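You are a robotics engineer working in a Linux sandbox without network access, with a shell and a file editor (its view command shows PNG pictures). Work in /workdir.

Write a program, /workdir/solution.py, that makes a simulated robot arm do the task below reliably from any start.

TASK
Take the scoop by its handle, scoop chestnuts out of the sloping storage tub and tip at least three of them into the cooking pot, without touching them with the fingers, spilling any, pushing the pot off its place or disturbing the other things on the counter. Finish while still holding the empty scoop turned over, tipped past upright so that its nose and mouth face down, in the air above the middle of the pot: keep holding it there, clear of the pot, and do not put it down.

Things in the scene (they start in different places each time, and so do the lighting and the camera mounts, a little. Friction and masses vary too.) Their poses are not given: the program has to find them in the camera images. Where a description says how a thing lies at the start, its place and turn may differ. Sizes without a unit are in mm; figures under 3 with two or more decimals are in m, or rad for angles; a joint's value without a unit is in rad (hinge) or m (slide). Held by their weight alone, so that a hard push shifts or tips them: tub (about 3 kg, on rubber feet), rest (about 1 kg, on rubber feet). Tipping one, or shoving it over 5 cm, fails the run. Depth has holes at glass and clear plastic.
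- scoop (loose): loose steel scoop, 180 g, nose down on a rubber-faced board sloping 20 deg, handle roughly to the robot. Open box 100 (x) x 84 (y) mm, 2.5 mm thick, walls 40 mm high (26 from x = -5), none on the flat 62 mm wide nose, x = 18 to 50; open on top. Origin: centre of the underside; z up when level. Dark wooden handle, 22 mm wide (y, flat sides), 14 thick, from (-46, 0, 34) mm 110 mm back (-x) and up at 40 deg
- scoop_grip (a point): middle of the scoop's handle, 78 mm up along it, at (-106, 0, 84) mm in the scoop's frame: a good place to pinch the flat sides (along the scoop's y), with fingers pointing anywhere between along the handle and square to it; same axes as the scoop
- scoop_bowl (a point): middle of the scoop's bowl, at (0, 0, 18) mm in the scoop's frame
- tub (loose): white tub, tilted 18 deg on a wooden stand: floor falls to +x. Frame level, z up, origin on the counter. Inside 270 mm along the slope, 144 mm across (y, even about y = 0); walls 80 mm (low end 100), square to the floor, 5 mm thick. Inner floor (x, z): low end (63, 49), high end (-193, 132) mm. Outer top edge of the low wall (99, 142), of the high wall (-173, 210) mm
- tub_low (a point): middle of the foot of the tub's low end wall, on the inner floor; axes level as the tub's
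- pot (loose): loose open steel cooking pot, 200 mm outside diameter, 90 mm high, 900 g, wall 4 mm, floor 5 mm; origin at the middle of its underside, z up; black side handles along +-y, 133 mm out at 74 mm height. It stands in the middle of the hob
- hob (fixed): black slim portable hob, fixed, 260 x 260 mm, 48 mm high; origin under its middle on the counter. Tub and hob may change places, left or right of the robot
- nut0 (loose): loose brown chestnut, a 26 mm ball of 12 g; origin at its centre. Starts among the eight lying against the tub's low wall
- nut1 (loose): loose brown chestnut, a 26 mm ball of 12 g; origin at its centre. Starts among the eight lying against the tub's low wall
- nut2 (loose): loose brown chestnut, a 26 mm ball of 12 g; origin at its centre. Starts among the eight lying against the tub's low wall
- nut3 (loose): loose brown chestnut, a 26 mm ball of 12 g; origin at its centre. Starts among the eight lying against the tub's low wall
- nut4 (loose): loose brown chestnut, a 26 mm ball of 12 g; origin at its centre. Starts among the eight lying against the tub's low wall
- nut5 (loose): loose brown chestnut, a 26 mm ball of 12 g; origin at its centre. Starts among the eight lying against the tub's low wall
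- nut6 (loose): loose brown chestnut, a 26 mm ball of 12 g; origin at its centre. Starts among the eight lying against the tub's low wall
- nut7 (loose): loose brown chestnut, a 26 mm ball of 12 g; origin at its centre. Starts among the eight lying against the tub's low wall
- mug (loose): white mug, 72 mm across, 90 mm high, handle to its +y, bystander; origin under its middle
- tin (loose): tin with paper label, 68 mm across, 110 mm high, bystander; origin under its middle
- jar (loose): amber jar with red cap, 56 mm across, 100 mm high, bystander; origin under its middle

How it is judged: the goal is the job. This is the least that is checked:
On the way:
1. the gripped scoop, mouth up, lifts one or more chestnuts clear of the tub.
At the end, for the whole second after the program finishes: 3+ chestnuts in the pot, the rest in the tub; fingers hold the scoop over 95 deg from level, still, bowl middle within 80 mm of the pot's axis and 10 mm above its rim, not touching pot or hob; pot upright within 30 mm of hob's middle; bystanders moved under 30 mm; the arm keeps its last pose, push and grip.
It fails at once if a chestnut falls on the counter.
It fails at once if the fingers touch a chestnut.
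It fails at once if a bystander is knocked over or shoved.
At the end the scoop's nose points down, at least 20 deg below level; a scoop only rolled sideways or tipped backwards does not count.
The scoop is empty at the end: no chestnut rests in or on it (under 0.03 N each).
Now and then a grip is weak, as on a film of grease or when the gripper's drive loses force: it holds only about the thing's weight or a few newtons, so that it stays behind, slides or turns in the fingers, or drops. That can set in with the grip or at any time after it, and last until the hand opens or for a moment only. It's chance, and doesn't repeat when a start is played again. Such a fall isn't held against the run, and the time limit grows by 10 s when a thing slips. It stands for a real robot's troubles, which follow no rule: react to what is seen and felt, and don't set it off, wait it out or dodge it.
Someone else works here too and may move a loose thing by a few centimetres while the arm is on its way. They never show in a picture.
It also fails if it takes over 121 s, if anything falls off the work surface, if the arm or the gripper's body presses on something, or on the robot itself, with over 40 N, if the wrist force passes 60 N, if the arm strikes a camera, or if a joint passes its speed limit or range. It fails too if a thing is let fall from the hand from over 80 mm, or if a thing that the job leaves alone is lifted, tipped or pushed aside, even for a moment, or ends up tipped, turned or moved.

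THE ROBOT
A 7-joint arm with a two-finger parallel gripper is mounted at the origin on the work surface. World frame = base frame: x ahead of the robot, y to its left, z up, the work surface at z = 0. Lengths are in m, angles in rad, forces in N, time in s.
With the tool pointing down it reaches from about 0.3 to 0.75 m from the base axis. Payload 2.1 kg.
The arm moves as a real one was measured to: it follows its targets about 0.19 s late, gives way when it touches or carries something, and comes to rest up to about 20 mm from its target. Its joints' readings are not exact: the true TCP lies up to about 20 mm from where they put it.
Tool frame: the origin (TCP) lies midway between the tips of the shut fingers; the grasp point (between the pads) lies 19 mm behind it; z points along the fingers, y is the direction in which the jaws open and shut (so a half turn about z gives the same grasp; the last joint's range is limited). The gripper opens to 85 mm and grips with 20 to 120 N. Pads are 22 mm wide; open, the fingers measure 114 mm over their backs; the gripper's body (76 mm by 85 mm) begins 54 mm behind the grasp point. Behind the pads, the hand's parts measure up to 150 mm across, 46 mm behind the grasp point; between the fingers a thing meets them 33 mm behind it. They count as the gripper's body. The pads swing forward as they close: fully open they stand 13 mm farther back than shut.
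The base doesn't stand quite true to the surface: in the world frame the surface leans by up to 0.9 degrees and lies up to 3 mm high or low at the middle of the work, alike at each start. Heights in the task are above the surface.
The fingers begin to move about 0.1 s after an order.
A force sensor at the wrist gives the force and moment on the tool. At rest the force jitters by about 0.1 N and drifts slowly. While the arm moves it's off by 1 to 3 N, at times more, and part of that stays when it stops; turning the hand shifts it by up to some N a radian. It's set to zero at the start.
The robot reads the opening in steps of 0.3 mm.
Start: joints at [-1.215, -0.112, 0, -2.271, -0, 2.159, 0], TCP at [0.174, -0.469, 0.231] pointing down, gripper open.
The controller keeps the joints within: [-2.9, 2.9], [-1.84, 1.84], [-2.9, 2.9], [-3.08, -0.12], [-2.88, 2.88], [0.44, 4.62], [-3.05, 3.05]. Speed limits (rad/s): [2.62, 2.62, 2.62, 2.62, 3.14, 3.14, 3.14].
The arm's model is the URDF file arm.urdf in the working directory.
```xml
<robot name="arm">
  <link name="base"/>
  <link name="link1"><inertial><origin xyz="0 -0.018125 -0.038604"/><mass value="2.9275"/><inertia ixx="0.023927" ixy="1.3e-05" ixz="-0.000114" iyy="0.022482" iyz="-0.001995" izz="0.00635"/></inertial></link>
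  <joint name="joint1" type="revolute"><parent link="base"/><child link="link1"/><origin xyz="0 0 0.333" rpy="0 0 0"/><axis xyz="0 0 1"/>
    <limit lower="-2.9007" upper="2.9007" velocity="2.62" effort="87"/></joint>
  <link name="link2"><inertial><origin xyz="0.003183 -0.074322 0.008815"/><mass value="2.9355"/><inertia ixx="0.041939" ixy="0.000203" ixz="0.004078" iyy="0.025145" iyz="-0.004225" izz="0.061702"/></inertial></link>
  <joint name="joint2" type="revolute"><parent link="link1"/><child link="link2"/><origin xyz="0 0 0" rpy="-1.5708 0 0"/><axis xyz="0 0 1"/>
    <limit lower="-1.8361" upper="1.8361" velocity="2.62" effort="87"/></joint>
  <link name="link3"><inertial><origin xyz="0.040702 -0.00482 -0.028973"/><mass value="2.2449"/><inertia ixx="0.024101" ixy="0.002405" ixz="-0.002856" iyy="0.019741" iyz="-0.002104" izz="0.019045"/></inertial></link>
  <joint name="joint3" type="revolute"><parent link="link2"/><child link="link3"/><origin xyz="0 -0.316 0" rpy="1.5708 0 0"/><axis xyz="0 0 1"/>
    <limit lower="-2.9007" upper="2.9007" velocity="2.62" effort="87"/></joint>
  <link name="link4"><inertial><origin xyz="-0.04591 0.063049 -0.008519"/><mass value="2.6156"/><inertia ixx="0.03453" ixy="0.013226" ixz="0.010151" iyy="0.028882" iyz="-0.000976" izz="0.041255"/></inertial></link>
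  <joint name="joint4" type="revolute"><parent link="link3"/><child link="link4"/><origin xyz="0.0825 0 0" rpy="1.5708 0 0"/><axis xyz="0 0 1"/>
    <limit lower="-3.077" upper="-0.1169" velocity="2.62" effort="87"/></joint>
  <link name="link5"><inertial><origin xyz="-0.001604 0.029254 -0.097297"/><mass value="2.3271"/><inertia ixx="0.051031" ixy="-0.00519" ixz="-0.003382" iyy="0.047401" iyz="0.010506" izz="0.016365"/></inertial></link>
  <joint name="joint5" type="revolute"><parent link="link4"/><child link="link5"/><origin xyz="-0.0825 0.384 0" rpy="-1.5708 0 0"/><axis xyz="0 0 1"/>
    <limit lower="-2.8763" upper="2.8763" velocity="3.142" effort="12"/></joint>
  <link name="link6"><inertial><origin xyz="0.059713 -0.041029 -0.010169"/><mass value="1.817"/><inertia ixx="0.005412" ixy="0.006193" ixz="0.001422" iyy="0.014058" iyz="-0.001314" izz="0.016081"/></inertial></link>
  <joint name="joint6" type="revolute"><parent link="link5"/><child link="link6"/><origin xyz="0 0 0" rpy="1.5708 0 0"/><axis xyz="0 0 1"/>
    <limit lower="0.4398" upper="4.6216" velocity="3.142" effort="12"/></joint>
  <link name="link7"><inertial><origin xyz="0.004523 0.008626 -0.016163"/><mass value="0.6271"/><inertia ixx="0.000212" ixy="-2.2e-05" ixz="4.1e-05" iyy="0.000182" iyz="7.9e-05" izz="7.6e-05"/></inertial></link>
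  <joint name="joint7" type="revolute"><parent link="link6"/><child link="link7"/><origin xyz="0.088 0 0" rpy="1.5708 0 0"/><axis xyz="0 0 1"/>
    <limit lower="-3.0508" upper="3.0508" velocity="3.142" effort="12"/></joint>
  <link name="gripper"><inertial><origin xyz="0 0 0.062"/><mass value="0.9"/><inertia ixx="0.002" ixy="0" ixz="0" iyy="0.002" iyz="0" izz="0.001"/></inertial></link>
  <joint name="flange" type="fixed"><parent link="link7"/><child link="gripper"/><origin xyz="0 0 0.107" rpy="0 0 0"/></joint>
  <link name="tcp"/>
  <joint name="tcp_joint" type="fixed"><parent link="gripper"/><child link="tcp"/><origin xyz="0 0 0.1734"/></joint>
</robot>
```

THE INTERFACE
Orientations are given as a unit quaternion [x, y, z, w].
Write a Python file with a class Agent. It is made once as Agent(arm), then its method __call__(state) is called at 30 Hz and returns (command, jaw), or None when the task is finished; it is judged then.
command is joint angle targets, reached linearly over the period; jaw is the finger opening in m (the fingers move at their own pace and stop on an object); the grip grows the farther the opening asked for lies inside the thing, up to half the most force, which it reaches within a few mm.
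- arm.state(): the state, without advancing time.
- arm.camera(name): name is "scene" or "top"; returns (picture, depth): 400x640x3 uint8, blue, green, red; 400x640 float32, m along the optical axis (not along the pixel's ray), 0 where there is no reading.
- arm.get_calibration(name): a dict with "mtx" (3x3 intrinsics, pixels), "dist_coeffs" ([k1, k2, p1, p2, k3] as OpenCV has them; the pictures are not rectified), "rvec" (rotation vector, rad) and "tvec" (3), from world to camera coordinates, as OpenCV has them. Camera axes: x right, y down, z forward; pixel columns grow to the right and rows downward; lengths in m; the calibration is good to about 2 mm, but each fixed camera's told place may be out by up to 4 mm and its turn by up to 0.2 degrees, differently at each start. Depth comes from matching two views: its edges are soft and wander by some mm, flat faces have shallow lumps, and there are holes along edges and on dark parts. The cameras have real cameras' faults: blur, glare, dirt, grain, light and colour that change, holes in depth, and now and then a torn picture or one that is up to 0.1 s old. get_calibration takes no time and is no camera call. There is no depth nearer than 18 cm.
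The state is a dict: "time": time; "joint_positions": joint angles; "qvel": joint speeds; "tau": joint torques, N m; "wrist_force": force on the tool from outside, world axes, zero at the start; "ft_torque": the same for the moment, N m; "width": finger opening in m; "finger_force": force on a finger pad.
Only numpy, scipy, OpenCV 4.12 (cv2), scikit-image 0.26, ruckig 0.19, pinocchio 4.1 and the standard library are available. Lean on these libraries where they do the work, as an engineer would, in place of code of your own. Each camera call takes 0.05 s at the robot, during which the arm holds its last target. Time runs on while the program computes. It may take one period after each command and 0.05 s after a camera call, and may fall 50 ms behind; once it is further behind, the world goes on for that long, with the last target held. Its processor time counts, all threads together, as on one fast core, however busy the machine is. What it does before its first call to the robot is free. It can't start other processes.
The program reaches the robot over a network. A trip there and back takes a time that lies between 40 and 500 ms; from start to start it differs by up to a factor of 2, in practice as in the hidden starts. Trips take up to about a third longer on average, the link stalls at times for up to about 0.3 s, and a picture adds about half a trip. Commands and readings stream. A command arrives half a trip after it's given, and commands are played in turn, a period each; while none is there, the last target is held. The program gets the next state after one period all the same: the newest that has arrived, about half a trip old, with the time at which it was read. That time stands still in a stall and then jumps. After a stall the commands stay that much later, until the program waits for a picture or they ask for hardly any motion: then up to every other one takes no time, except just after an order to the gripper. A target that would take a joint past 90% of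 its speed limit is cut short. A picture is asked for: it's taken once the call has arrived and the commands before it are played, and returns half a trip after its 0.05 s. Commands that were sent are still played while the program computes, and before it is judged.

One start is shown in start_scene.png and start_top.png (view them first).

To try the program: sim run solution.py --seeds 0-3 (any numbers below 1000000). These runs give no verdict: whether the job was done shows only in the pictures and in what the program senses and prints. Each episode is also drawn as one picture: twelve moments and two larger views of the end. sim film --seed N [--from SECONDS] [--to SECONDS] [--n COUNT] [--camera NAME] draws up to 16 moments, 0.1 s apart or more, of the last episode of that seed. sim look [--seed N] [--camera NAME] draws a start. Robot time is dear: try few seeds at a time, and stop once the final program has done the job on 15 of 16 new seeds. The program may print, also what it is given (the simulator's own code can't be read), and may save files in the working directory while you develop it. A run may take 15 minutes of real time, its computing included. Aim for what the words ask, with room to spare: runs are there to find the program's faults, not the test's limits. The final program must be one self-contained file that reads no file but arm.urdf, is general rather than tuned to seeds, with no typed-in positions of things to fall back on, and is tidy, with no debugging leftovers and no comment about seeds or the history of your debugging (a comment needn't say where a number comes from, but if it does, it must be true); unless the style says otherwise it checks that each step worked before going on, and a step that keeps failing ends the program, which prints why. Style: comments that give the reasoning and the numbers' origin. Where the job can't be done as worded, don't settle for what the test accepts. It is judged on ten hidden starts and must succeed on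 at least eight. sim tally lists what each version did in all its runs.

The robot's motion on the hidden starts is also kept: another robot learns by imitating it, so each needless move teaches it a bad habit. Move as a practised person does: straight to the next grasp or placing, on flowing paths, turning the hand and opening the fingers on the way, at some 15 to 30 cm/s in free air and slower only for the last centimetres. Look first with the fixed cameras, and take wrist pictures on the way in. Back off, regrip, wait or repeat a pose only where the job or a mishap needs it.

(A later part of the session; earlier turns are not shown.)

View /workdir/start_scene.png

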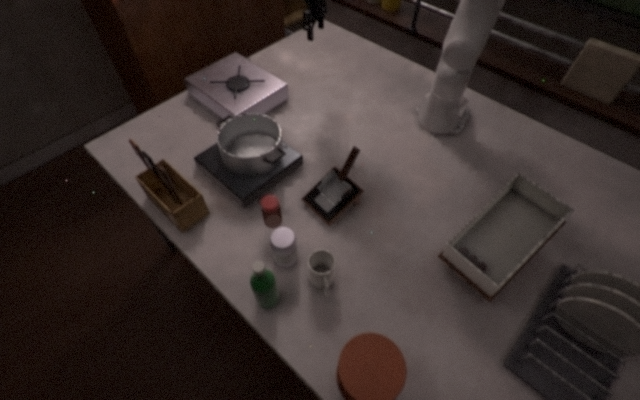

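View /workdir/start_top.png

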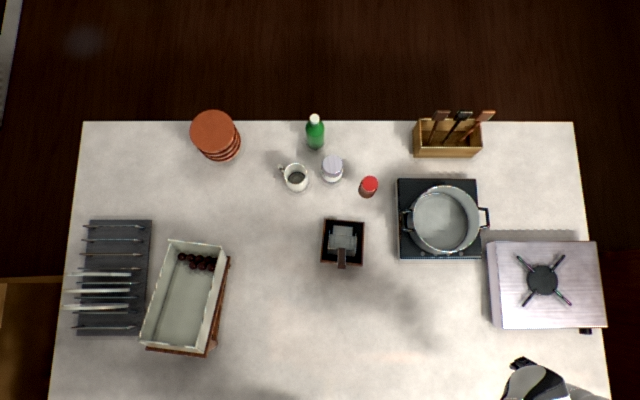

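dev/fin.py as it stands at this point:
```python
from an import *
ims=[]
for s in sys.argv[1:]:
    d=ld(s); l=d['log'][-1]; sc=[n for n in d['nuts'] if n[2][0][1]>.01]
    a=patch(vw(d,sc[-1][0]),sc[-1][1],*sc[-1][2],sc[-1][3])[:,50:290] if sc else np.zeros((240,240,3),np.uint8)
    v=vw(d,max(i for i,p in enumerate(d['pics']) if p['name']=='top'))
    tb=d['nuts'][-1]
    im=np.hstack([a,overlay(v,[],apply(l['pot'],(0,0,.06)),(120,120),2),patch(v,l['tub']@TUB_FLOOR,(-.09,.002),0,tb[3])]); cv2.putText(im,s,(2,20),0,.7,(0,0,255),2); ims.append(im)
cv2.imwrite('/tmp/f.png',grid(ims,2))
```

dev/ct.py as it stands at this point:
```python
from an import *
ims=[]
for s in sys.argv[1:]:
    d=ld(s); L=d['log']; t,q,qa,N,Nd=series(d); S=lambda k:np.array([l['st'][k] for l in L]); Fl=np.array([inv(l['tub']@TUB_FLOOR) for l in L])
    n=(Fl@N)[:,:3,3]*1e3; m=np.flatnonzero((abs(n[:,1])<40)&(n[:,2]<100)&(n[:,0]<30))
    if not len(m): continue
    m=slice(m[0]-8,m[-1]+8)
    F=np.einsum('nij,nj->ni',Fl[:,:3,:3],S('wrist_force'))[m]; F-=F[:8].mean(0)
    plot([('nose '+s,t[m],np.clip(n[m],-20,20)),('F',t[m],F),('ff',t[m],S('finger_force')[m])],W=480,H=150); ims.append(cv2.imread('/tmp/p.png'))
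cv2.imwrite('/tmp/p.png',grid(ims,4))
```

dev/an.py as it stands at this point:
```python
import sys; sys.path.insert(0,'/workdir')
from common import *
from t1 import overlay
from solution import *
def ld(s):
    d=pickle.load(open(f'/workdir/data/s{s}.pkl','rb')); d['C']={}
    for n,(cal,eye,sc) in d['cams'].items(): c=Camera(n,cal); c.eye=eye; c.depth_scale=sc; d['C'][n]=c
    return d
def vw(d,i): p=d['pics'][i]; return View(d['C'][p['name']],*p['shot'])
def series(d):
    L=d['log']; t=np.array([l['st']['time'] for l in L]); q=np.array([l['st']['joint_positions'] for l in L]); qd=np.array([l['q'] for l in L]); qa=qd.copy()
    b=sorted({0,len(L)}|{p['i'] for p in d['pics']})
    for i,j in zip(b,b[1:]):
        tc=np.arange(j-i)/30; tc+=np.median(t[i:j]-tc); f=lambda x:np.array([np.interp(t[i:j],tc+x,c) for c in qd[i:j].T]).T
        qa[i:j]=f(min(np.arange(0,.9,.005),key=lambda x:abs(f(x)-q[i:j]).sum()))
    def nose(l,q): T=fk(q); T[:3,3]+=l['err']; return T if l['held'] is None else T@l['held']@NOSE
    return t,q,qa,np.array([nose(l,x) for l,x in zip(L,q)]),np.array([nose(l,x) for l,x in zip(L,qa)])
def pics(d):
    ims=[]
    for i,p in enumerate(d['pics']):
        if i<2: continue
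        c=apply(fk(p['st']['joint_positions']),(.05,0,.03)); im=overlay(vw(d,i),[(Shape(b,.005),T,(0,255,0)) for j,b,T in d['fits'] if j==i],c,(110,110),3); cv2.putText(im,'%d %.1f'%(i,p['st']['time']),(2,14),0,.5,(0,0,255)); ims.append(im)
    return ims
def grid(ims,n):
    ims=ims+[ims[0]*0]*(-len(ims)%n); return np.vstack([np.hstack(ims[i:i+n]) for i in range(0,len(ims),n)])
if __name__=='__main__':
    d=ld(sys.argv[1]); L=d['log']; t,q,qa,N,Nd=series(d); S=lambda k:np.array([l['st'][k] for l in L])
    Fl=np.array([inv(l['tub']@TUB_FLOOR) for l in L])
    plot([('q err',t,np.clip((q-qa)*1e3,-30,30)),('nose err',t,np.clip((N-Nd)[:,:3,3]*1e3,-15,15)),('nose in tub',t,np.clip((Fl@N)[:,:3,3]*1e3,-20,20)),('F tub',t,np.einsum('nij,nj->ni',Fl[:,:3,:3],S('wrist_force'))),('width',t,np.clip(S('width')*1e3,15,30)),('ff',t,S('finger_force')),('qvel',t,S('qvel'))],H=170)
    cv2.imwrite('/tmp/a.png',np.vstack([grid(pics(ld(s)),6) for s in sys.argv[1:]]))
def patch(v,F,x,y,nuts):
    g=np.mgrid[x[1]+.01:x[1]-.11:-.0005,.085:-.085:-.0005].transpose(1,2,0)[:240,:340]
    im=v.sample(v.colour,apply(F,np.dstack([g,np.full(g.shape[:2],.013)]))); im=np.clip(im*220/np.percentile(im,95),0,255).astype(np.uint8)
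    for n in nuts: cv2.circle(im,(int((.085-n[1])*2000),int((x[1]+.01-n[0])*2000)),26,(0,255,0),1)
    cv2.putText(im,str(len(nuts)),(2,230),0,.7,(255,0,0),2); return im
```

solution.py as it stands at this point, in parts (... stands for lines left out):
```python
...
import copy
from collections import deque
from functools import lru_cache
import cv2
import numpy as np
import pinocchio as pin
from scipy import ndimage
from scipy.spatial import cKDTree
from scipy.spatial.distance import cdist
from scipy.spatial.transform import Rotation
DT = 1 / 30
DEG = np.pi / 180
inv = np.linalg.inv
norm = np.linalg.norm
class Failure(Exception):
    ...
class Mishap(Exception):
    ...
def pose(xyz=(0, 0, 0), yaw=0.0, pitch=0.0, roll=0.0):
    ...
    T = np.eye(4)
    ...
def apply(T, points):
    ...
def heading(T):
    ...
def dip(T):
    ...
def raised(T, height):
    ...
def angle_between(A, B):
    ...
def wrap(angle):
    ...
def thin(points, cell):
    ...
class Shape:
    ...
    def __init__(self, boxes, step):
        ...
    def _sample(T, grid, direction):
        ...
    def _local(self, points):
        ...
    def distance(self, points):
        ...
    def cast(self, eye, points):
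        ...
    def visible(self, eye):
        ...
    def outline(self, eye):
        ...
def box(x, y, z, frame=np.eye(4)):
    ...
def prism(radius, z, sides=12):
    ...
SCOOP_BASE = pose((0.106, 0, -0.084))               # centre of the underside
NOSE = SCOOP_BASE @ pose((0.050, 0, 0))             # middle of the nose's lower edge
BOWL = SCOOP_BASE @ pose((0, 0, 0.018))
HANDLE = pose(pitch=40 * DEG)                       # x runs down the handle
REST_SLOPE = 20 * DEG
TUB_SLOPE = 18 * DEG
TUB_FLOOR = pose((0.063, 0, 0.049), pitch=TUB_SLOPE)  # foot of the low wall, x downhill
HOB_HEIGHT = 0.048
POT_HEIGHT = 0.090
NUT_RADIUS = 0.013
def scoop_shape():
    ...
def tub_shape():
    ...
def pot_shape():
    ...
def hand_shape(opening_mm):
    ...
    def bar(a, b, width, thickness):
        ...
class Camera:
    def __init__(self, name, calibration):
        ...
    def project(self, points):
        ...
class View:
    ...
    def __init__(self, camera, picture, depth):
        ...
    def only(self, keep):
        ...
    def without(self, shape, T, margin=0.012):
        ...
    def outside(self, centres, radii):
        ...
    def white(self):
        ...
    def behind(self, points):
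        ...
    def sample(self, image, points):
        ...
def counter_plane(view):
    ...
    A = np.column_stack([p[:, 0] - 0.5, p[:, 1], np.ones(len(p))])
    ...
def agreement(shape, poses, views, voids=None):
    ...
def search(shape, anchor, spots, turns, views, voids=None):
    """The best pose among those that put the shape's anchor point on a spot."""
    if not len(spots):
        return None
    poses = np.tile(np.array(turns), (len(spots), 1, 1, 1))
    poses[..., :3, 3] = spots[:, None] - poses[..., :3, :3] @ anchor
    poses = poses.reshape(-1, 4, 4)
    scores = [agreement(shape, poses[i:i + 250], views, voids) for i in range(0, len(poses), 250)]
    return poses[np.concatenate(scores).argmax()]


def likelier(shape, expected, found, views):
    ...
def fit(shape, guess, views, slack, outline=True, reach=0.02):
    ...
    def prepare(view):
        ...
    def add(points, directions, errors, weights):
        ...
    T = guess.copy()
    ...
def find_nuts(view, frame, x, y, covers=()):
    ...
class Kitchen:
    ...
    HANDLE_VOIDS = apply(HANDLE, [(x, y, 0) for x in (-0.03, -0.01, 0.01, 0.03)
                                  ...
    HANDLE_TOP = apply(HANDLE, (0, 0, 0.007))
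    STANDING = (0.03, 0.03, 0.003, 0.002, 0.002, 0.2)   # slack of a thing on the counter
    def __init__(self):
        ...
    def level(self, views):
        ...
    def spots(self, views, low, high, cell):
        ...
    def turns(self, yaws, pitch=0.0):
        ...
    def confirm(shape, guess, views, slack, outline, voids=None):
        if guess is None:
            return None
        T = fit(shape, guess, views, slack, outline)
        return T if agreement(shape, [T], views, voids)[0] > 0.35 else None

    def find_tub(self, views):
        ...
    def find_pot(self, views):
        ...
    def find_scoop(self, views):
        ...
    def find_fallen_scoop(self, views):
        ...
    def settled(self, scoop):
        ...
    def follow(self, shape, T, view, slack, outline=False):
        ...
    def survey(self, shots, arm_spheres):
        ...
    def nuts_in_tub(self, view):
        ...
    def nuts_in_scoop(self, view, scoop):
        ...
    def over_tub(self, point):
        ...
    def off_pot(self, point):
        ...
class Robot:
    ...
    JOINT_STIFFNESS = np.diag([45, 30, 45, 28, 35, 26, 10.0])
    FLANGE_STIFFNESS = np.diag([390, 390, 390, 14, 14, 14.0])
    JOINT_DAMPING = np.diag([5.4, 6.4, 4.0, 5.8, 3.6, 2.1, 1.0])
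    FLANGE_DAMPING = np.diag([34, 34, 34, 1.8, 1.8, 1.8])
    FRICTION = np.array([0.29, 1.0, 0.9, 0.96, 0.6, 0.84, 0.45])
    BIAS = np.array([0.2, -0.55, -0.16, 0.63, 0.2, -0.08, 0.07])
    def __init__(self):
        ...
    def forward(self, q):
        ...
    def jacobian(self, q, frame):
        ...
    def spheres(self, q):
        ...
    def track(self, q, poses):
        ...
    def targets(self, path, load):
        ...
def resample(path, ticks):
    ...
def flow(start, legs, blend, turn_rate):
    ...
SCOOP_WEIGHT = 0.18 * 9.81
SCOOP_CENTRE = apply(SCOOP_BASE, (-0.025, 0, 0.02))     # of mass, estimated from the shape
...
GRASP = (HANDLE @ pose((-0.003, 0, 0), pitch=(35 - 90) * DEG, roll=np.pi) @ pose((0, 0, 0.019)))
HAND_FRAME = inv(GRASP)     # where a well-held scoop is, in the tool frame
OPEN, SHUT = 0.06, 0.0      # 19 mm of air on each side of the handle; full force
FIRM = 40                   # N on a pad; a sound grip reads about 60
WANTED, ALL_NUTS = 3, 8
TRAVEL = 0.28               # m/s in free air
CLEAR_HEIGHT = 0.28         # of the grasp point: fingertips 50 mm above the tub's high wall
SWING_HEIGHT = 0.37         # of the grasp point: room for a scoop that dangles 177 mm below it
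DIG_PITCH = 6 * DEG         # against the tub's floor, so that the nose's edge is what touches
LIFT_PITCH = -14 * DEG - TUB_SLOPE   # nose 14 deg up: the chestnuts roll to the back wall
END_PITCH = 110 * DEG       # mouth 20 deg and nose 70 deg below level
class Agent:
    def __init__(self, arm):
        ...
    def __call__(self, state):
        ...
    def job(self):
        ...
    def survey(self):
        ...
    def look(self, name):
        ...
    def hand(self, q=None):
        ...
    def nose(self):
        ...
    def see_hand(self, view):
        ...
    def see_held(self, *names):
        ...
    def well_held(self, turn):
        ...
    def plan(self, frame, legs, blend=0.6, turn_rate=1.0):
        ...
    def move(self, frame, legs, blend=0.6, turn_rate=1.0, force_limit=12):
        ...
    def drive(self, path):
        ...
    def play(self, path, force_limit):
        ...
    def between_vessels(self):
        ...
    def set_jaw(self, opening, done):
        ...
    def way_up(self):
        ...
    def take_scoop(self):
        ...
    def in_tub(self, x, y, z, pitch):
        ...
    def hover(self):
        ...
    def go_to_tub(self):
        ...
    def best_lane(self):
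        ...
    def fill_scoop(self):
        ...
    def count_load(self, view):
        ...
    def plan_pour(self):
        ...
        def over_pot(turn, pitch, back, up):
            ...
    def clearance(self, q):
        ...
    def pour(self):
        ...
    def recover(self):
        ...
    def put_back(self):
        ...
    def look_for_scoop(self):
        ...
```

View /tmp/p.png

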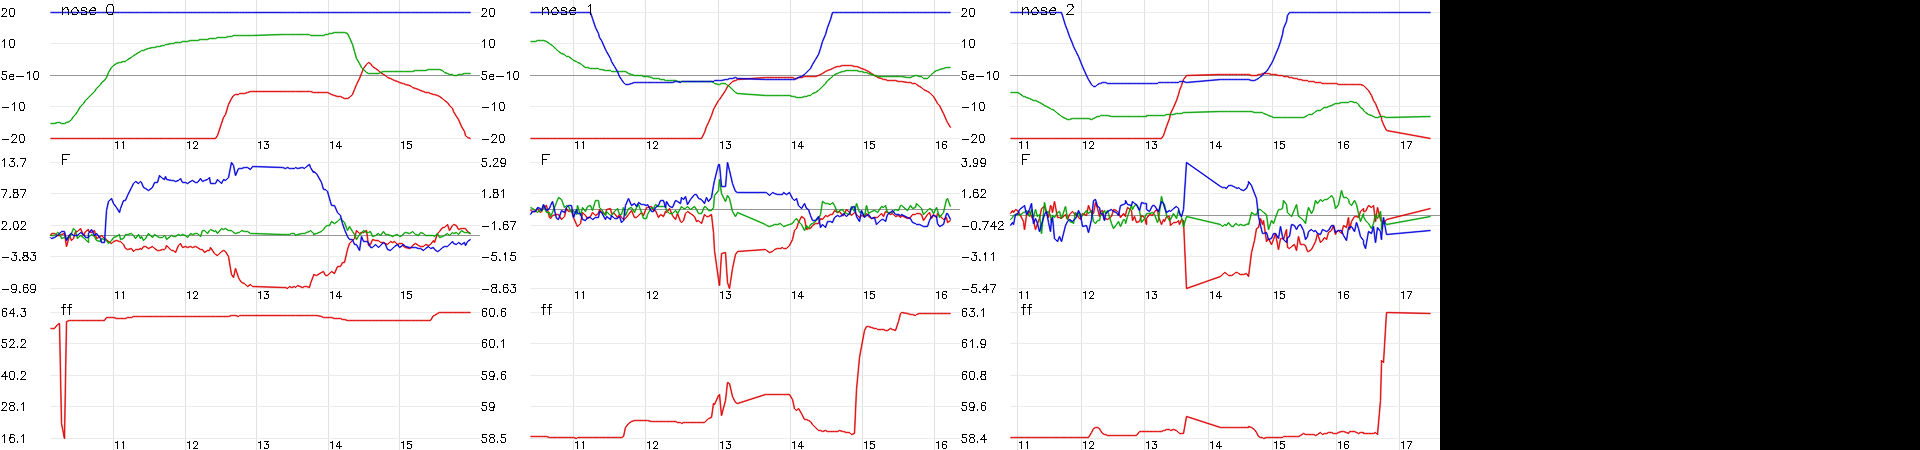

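```bash
cd /workdir; export OMP_NUM_THREADS=1 OPENBLAS_NUM_THREADS=1; sed -i "s/^from solution import \*/from solution import *\nsys.modules['program']=sys.modules['solution']/" dev/an.py; sed -i 's/\*sc\[-1\]\[2\],/*sc[-1][2][:2],/' dev/fin.py
python dev/fin.py 3 4 5 6 7 8 9 10; python dev/an.py 7 8 10 4;  python dev/ct.py 3 4 5 6 7 8 9 10
cat >> dev/an.py <<'E'
def agent(d,i=-1):
    class A:
        def get_calibration(s,n): return d['cams'][n][0]
    a=Agent(A()); a.q=d['pics'][0]['st']['joint_positions']; a.kitchen.survey([(a.cameras[p['name']],*p['shot']) for p in d['pics'][:2]],a.robot.spheres(a.q))
    l=d['log'][i]; a.q,a.held,a.hand_error,a.state=l['q'],l['held'],l['err'],l['st']; return a
E
cat > dev/t6.py <<'E'
from an import *
import inspect,solution,textwrap
src=textwrap.dedent(inspect.getsource(Robot.track)).replace("            return None","            print('fail',len(path),len(poses),norm(error),q); return None").replace("    ticks =","    print('haste',haste); ticks =")
exec(src,solution.__dict__); Robot.track=solution.track
for s in (3,7):
    a=agent(ld(s)); a.load=4; print(a.q,a.kitchen.pot[:3,3],a.kitchen.tub[:3,3]); c=a.clearance
    def cl(q):
        r=c(q)
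        if r<.03: print('cl',round(r,3),q)
        return r
    a.clearance=cl
    try: a.plan_pour()
    except Failure as e: print(e)
E
python dev/t6.py
```

View /tmp/f.png

View /tmp/p.png

View /tmp/a.png

```text
[-0.42 -0.33 -0.14 -2.7   0.71  2.64 -1.42] [0.52 0.32 0.05] [ 0.5  -0.17  0.  ]
haste 1
cl 0.023 [-0.44 -0.48 -0.12 -2.66  0.6   2.39 -1.44]
cl 0.015 [-0.49 -0.46 -0.1  -2.65  0.57  2.45 -1.31]
cl 0.006 [-0.48 -0.4  -0.11 -2.68  0.62  2.55 -1.33]
cl 0.012 [-0.43 -0.33 -0.14 -2.7   0.7   2.63 -1.41]
cl 0.013 [-0.42 -0.33 -0.14 -2.7   0.71  2.64 -1.42]
haste 1
cl 0.024 [-0.47 -0.47 -0.09 -2.64  0.56  2.4  -1.36]
cl 0.011 [-0.5  -0.44 -0.09 -2.65  0.57  2.48 -1.29]
cl 0.007 [-0.46 -0.37 -0.12 -2.69  0.65  2.59 -1.37]
cl 0.013 [-0.42 -0.33 -0.14 -2.7   0.7   2.64 -1.42]
haste 1
cl 0.021 [-0.44 -0.43 -0.12 -2.59  0.57  2.35 -1.46]
cl 0.012 [-0.49 -0.45 -0.1  -2.63  0.56  2.44 -1.32]
cl 0.006 [-0.48 -0.4  -0.11 -2.68  0.62  2.55 -1.33]
cl 0.012 [-0.43 -0.33 -0.14 -2.7   0.7   2.63 -1.41]
cl 0.013 [-0.42 -0.33 -0.14 -2.7   0.71  2.64 -1.42]
haste 1
cl 0.022 [-0.5  -0.48 -0.08 -2.66  0.56  2.45 -1.29]
cl 0.007 [-0.48 -0.41 -0.1  -2.67  0.61  2.54 -1.32]
cl 0.012 [-0.43 -0.34 -0.14 -2.7   0.69  2.63 -1.4 ]
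cl 0.013 [-0.42 -0.33 -0.14 -2.7   0.71  2.64 -1.42]
haste 1
cl 0.024 [-0.48 -0.47 -0.09 -2.64  0.55  2.4  -1.33]
cl 0.009 [-0.5  -0.43 -0.09 -2.66  0.58  2.5  -1.3 ]
cl 0.009 [-0.45 -0.36 -0.13 -2.69  0.67  2.6  -1.38]
cl 0.013 [-0.42 -0.33 -0.14 -2.7   0.7   2.64 -1.42]
haste 1
cl 0.026 [-0.47 -0.47 -0.09 -2.64  0.55  2.39 -1.34]
cl 0.011 [-0.5  -0.44 -0.09 -2.65  0.57  2.48 -1.29]
cl 0.007 [-0.46 -0.37 -0.12 -2.69  0.65  2.59 -1.37]
cl 0.013 [-0.42 -0.33 -0.14 -2.7   0.7   2.64 -1.42]
there is no free way to turn the scoop over the pot
[-0.7  -0.25 -0.1  -2.67  1.08  2.78 -1.59] [0.57 0.23 0.05] [ 0.45 -0.34 -0.  ]
haste 1
cl 0.02 [-0.49 -0.34 -0.07 -2.59  0.91  2.19 -1.97]
cl -0.003 [-0.56 -0.41 -0.1  -2.64  0.88  2.25 -1.89]
cl 0.006 [-0.62 -0.45 -0.11 -2.68  0.86  2.31 -1.8 ]
cl 0.013 [-0.68 -0.48 -0.12 -2.69  0.85  2.39 -1.69]
cl 0.012 [-0.73 -0.48 -0.1  -2.69  0.84  2.47 -1.58]
cl 0.008 [-0.77 -0.45 -0.07 -2.67  0.82  2.56 -1.44]
cl 0.005 [-0.79 -0.39 -0.05 -2.66  0.84  2.66 -1.37]
cl 0.025 [-0.74 -0.3  -0.08 -2.67  0.99  2.75 -1.5 ]
haste 1
cl 0.013 [-0.6  -0.45 -0.06 -2.63  0.77  2.26 -1.74]
cl 0.012 [-0.66 -0.48 -0.08 -2.66  0.77  2.32 -1.66]
cl 0.007 [-0.71 -0.49 -0.08 -2.68  0.77  2.4  -1.58]
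cl 0.006 [-0.76 -0.47 -0.07 -2.67  0.78  2.49 -1.48]
cl 0.003 [-0.8  -0.43 -0.05 -2.66  0.8   2.59 -1.38]
cl 0.01 [-0.78 -0.36 -0.05 -2.66  0.89  2.7  -1.4 ]
haste 1
cl 0.005 [-0.59 -0.26 -0.06 -2.43  0.74  2.13 -1.89]
cl -0.024 [-0.64 -0.33 -0.1  -2.51  0.75  2.2  -1.81]
cl -0.023 [-0.7  -0.39 -0.11 -2.57  0.76  2.3  -1.71]
cl -0.011 [-0.74 -0.42 -0.11 -2.62  0.77  2.4  -1.59]
cl -0.001 [-0.78 -0.43 -0.08 -2.64  0.79  2.53 -1.45]
cl 0.004 [-0.8  -0.39 -0.05 -2.65  0.84  2.65 -1.37]
cl 0.025 [-0.74 -0.3  -0.08 -2.67  0.99  2.75 -1.5 ]
haste 1
cl 0.027 [-0.74 -0.54 -0.04 -2.74  0.78  2.49 -1.45]
cl 0.013 [-0.78 -0.48 -0.04 -2.7   0.79  2.56 -1.39]
cl 0.004 [-0.8  -0.4  -0.04 -2.66  0.83  2.65 -1.35]
cl 0.022 [-0.74 -0.31 -0.07 -2.67  0.97  2.74 -1.48]
haste 1
cl 0.023 [-0.62 -0.46 -0.04 -2.62  0.72  2.26 -1.67]
cl 0.01 [-0.68 -0.49 -0.06 -2.65  0.73  2.32 -1.6 ]
cl 0.005 [-0.73 -0.49 -0.07 -2.66  0.74  2.4  -1.53]
cl 0.004 [-0.77 -0.47 -0.06 -2.67  0.77  2.49 -1.44]
cl 0.001 [-0.8  -0.42 -0.04 -2.66  0.8   2.6  -1.36]
cl 0.013 [-0.77 -0.34 -0.06 -2.66  0.91  2.71 -1.42]
haste 1
cl 0.025 [-0.61 -0.46 -0.03 -2.61  0.72  2.25 -1.68]
cl 0.012 [-0.67 -0.48 -0.06 -2.64  0.73  2.31 -1.61]
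cl 0.005 [-0.72 -0.49 -0.07 -2.66  0.74  2.39 -1.54]
cl 0.004 [-0.77 -0.47 -0.06 -2.67  0.76  2.48 -1.46]
cl 0.002 [-0.8  -0.43 -0.05 -2.66  0.79  2.58 -1.37]
cl 0.01 [-0.78 -0.36 -0.05 -2.66  0.89  2.69 -1.4 ]
there is no free way to turn the scoop over the pot
```

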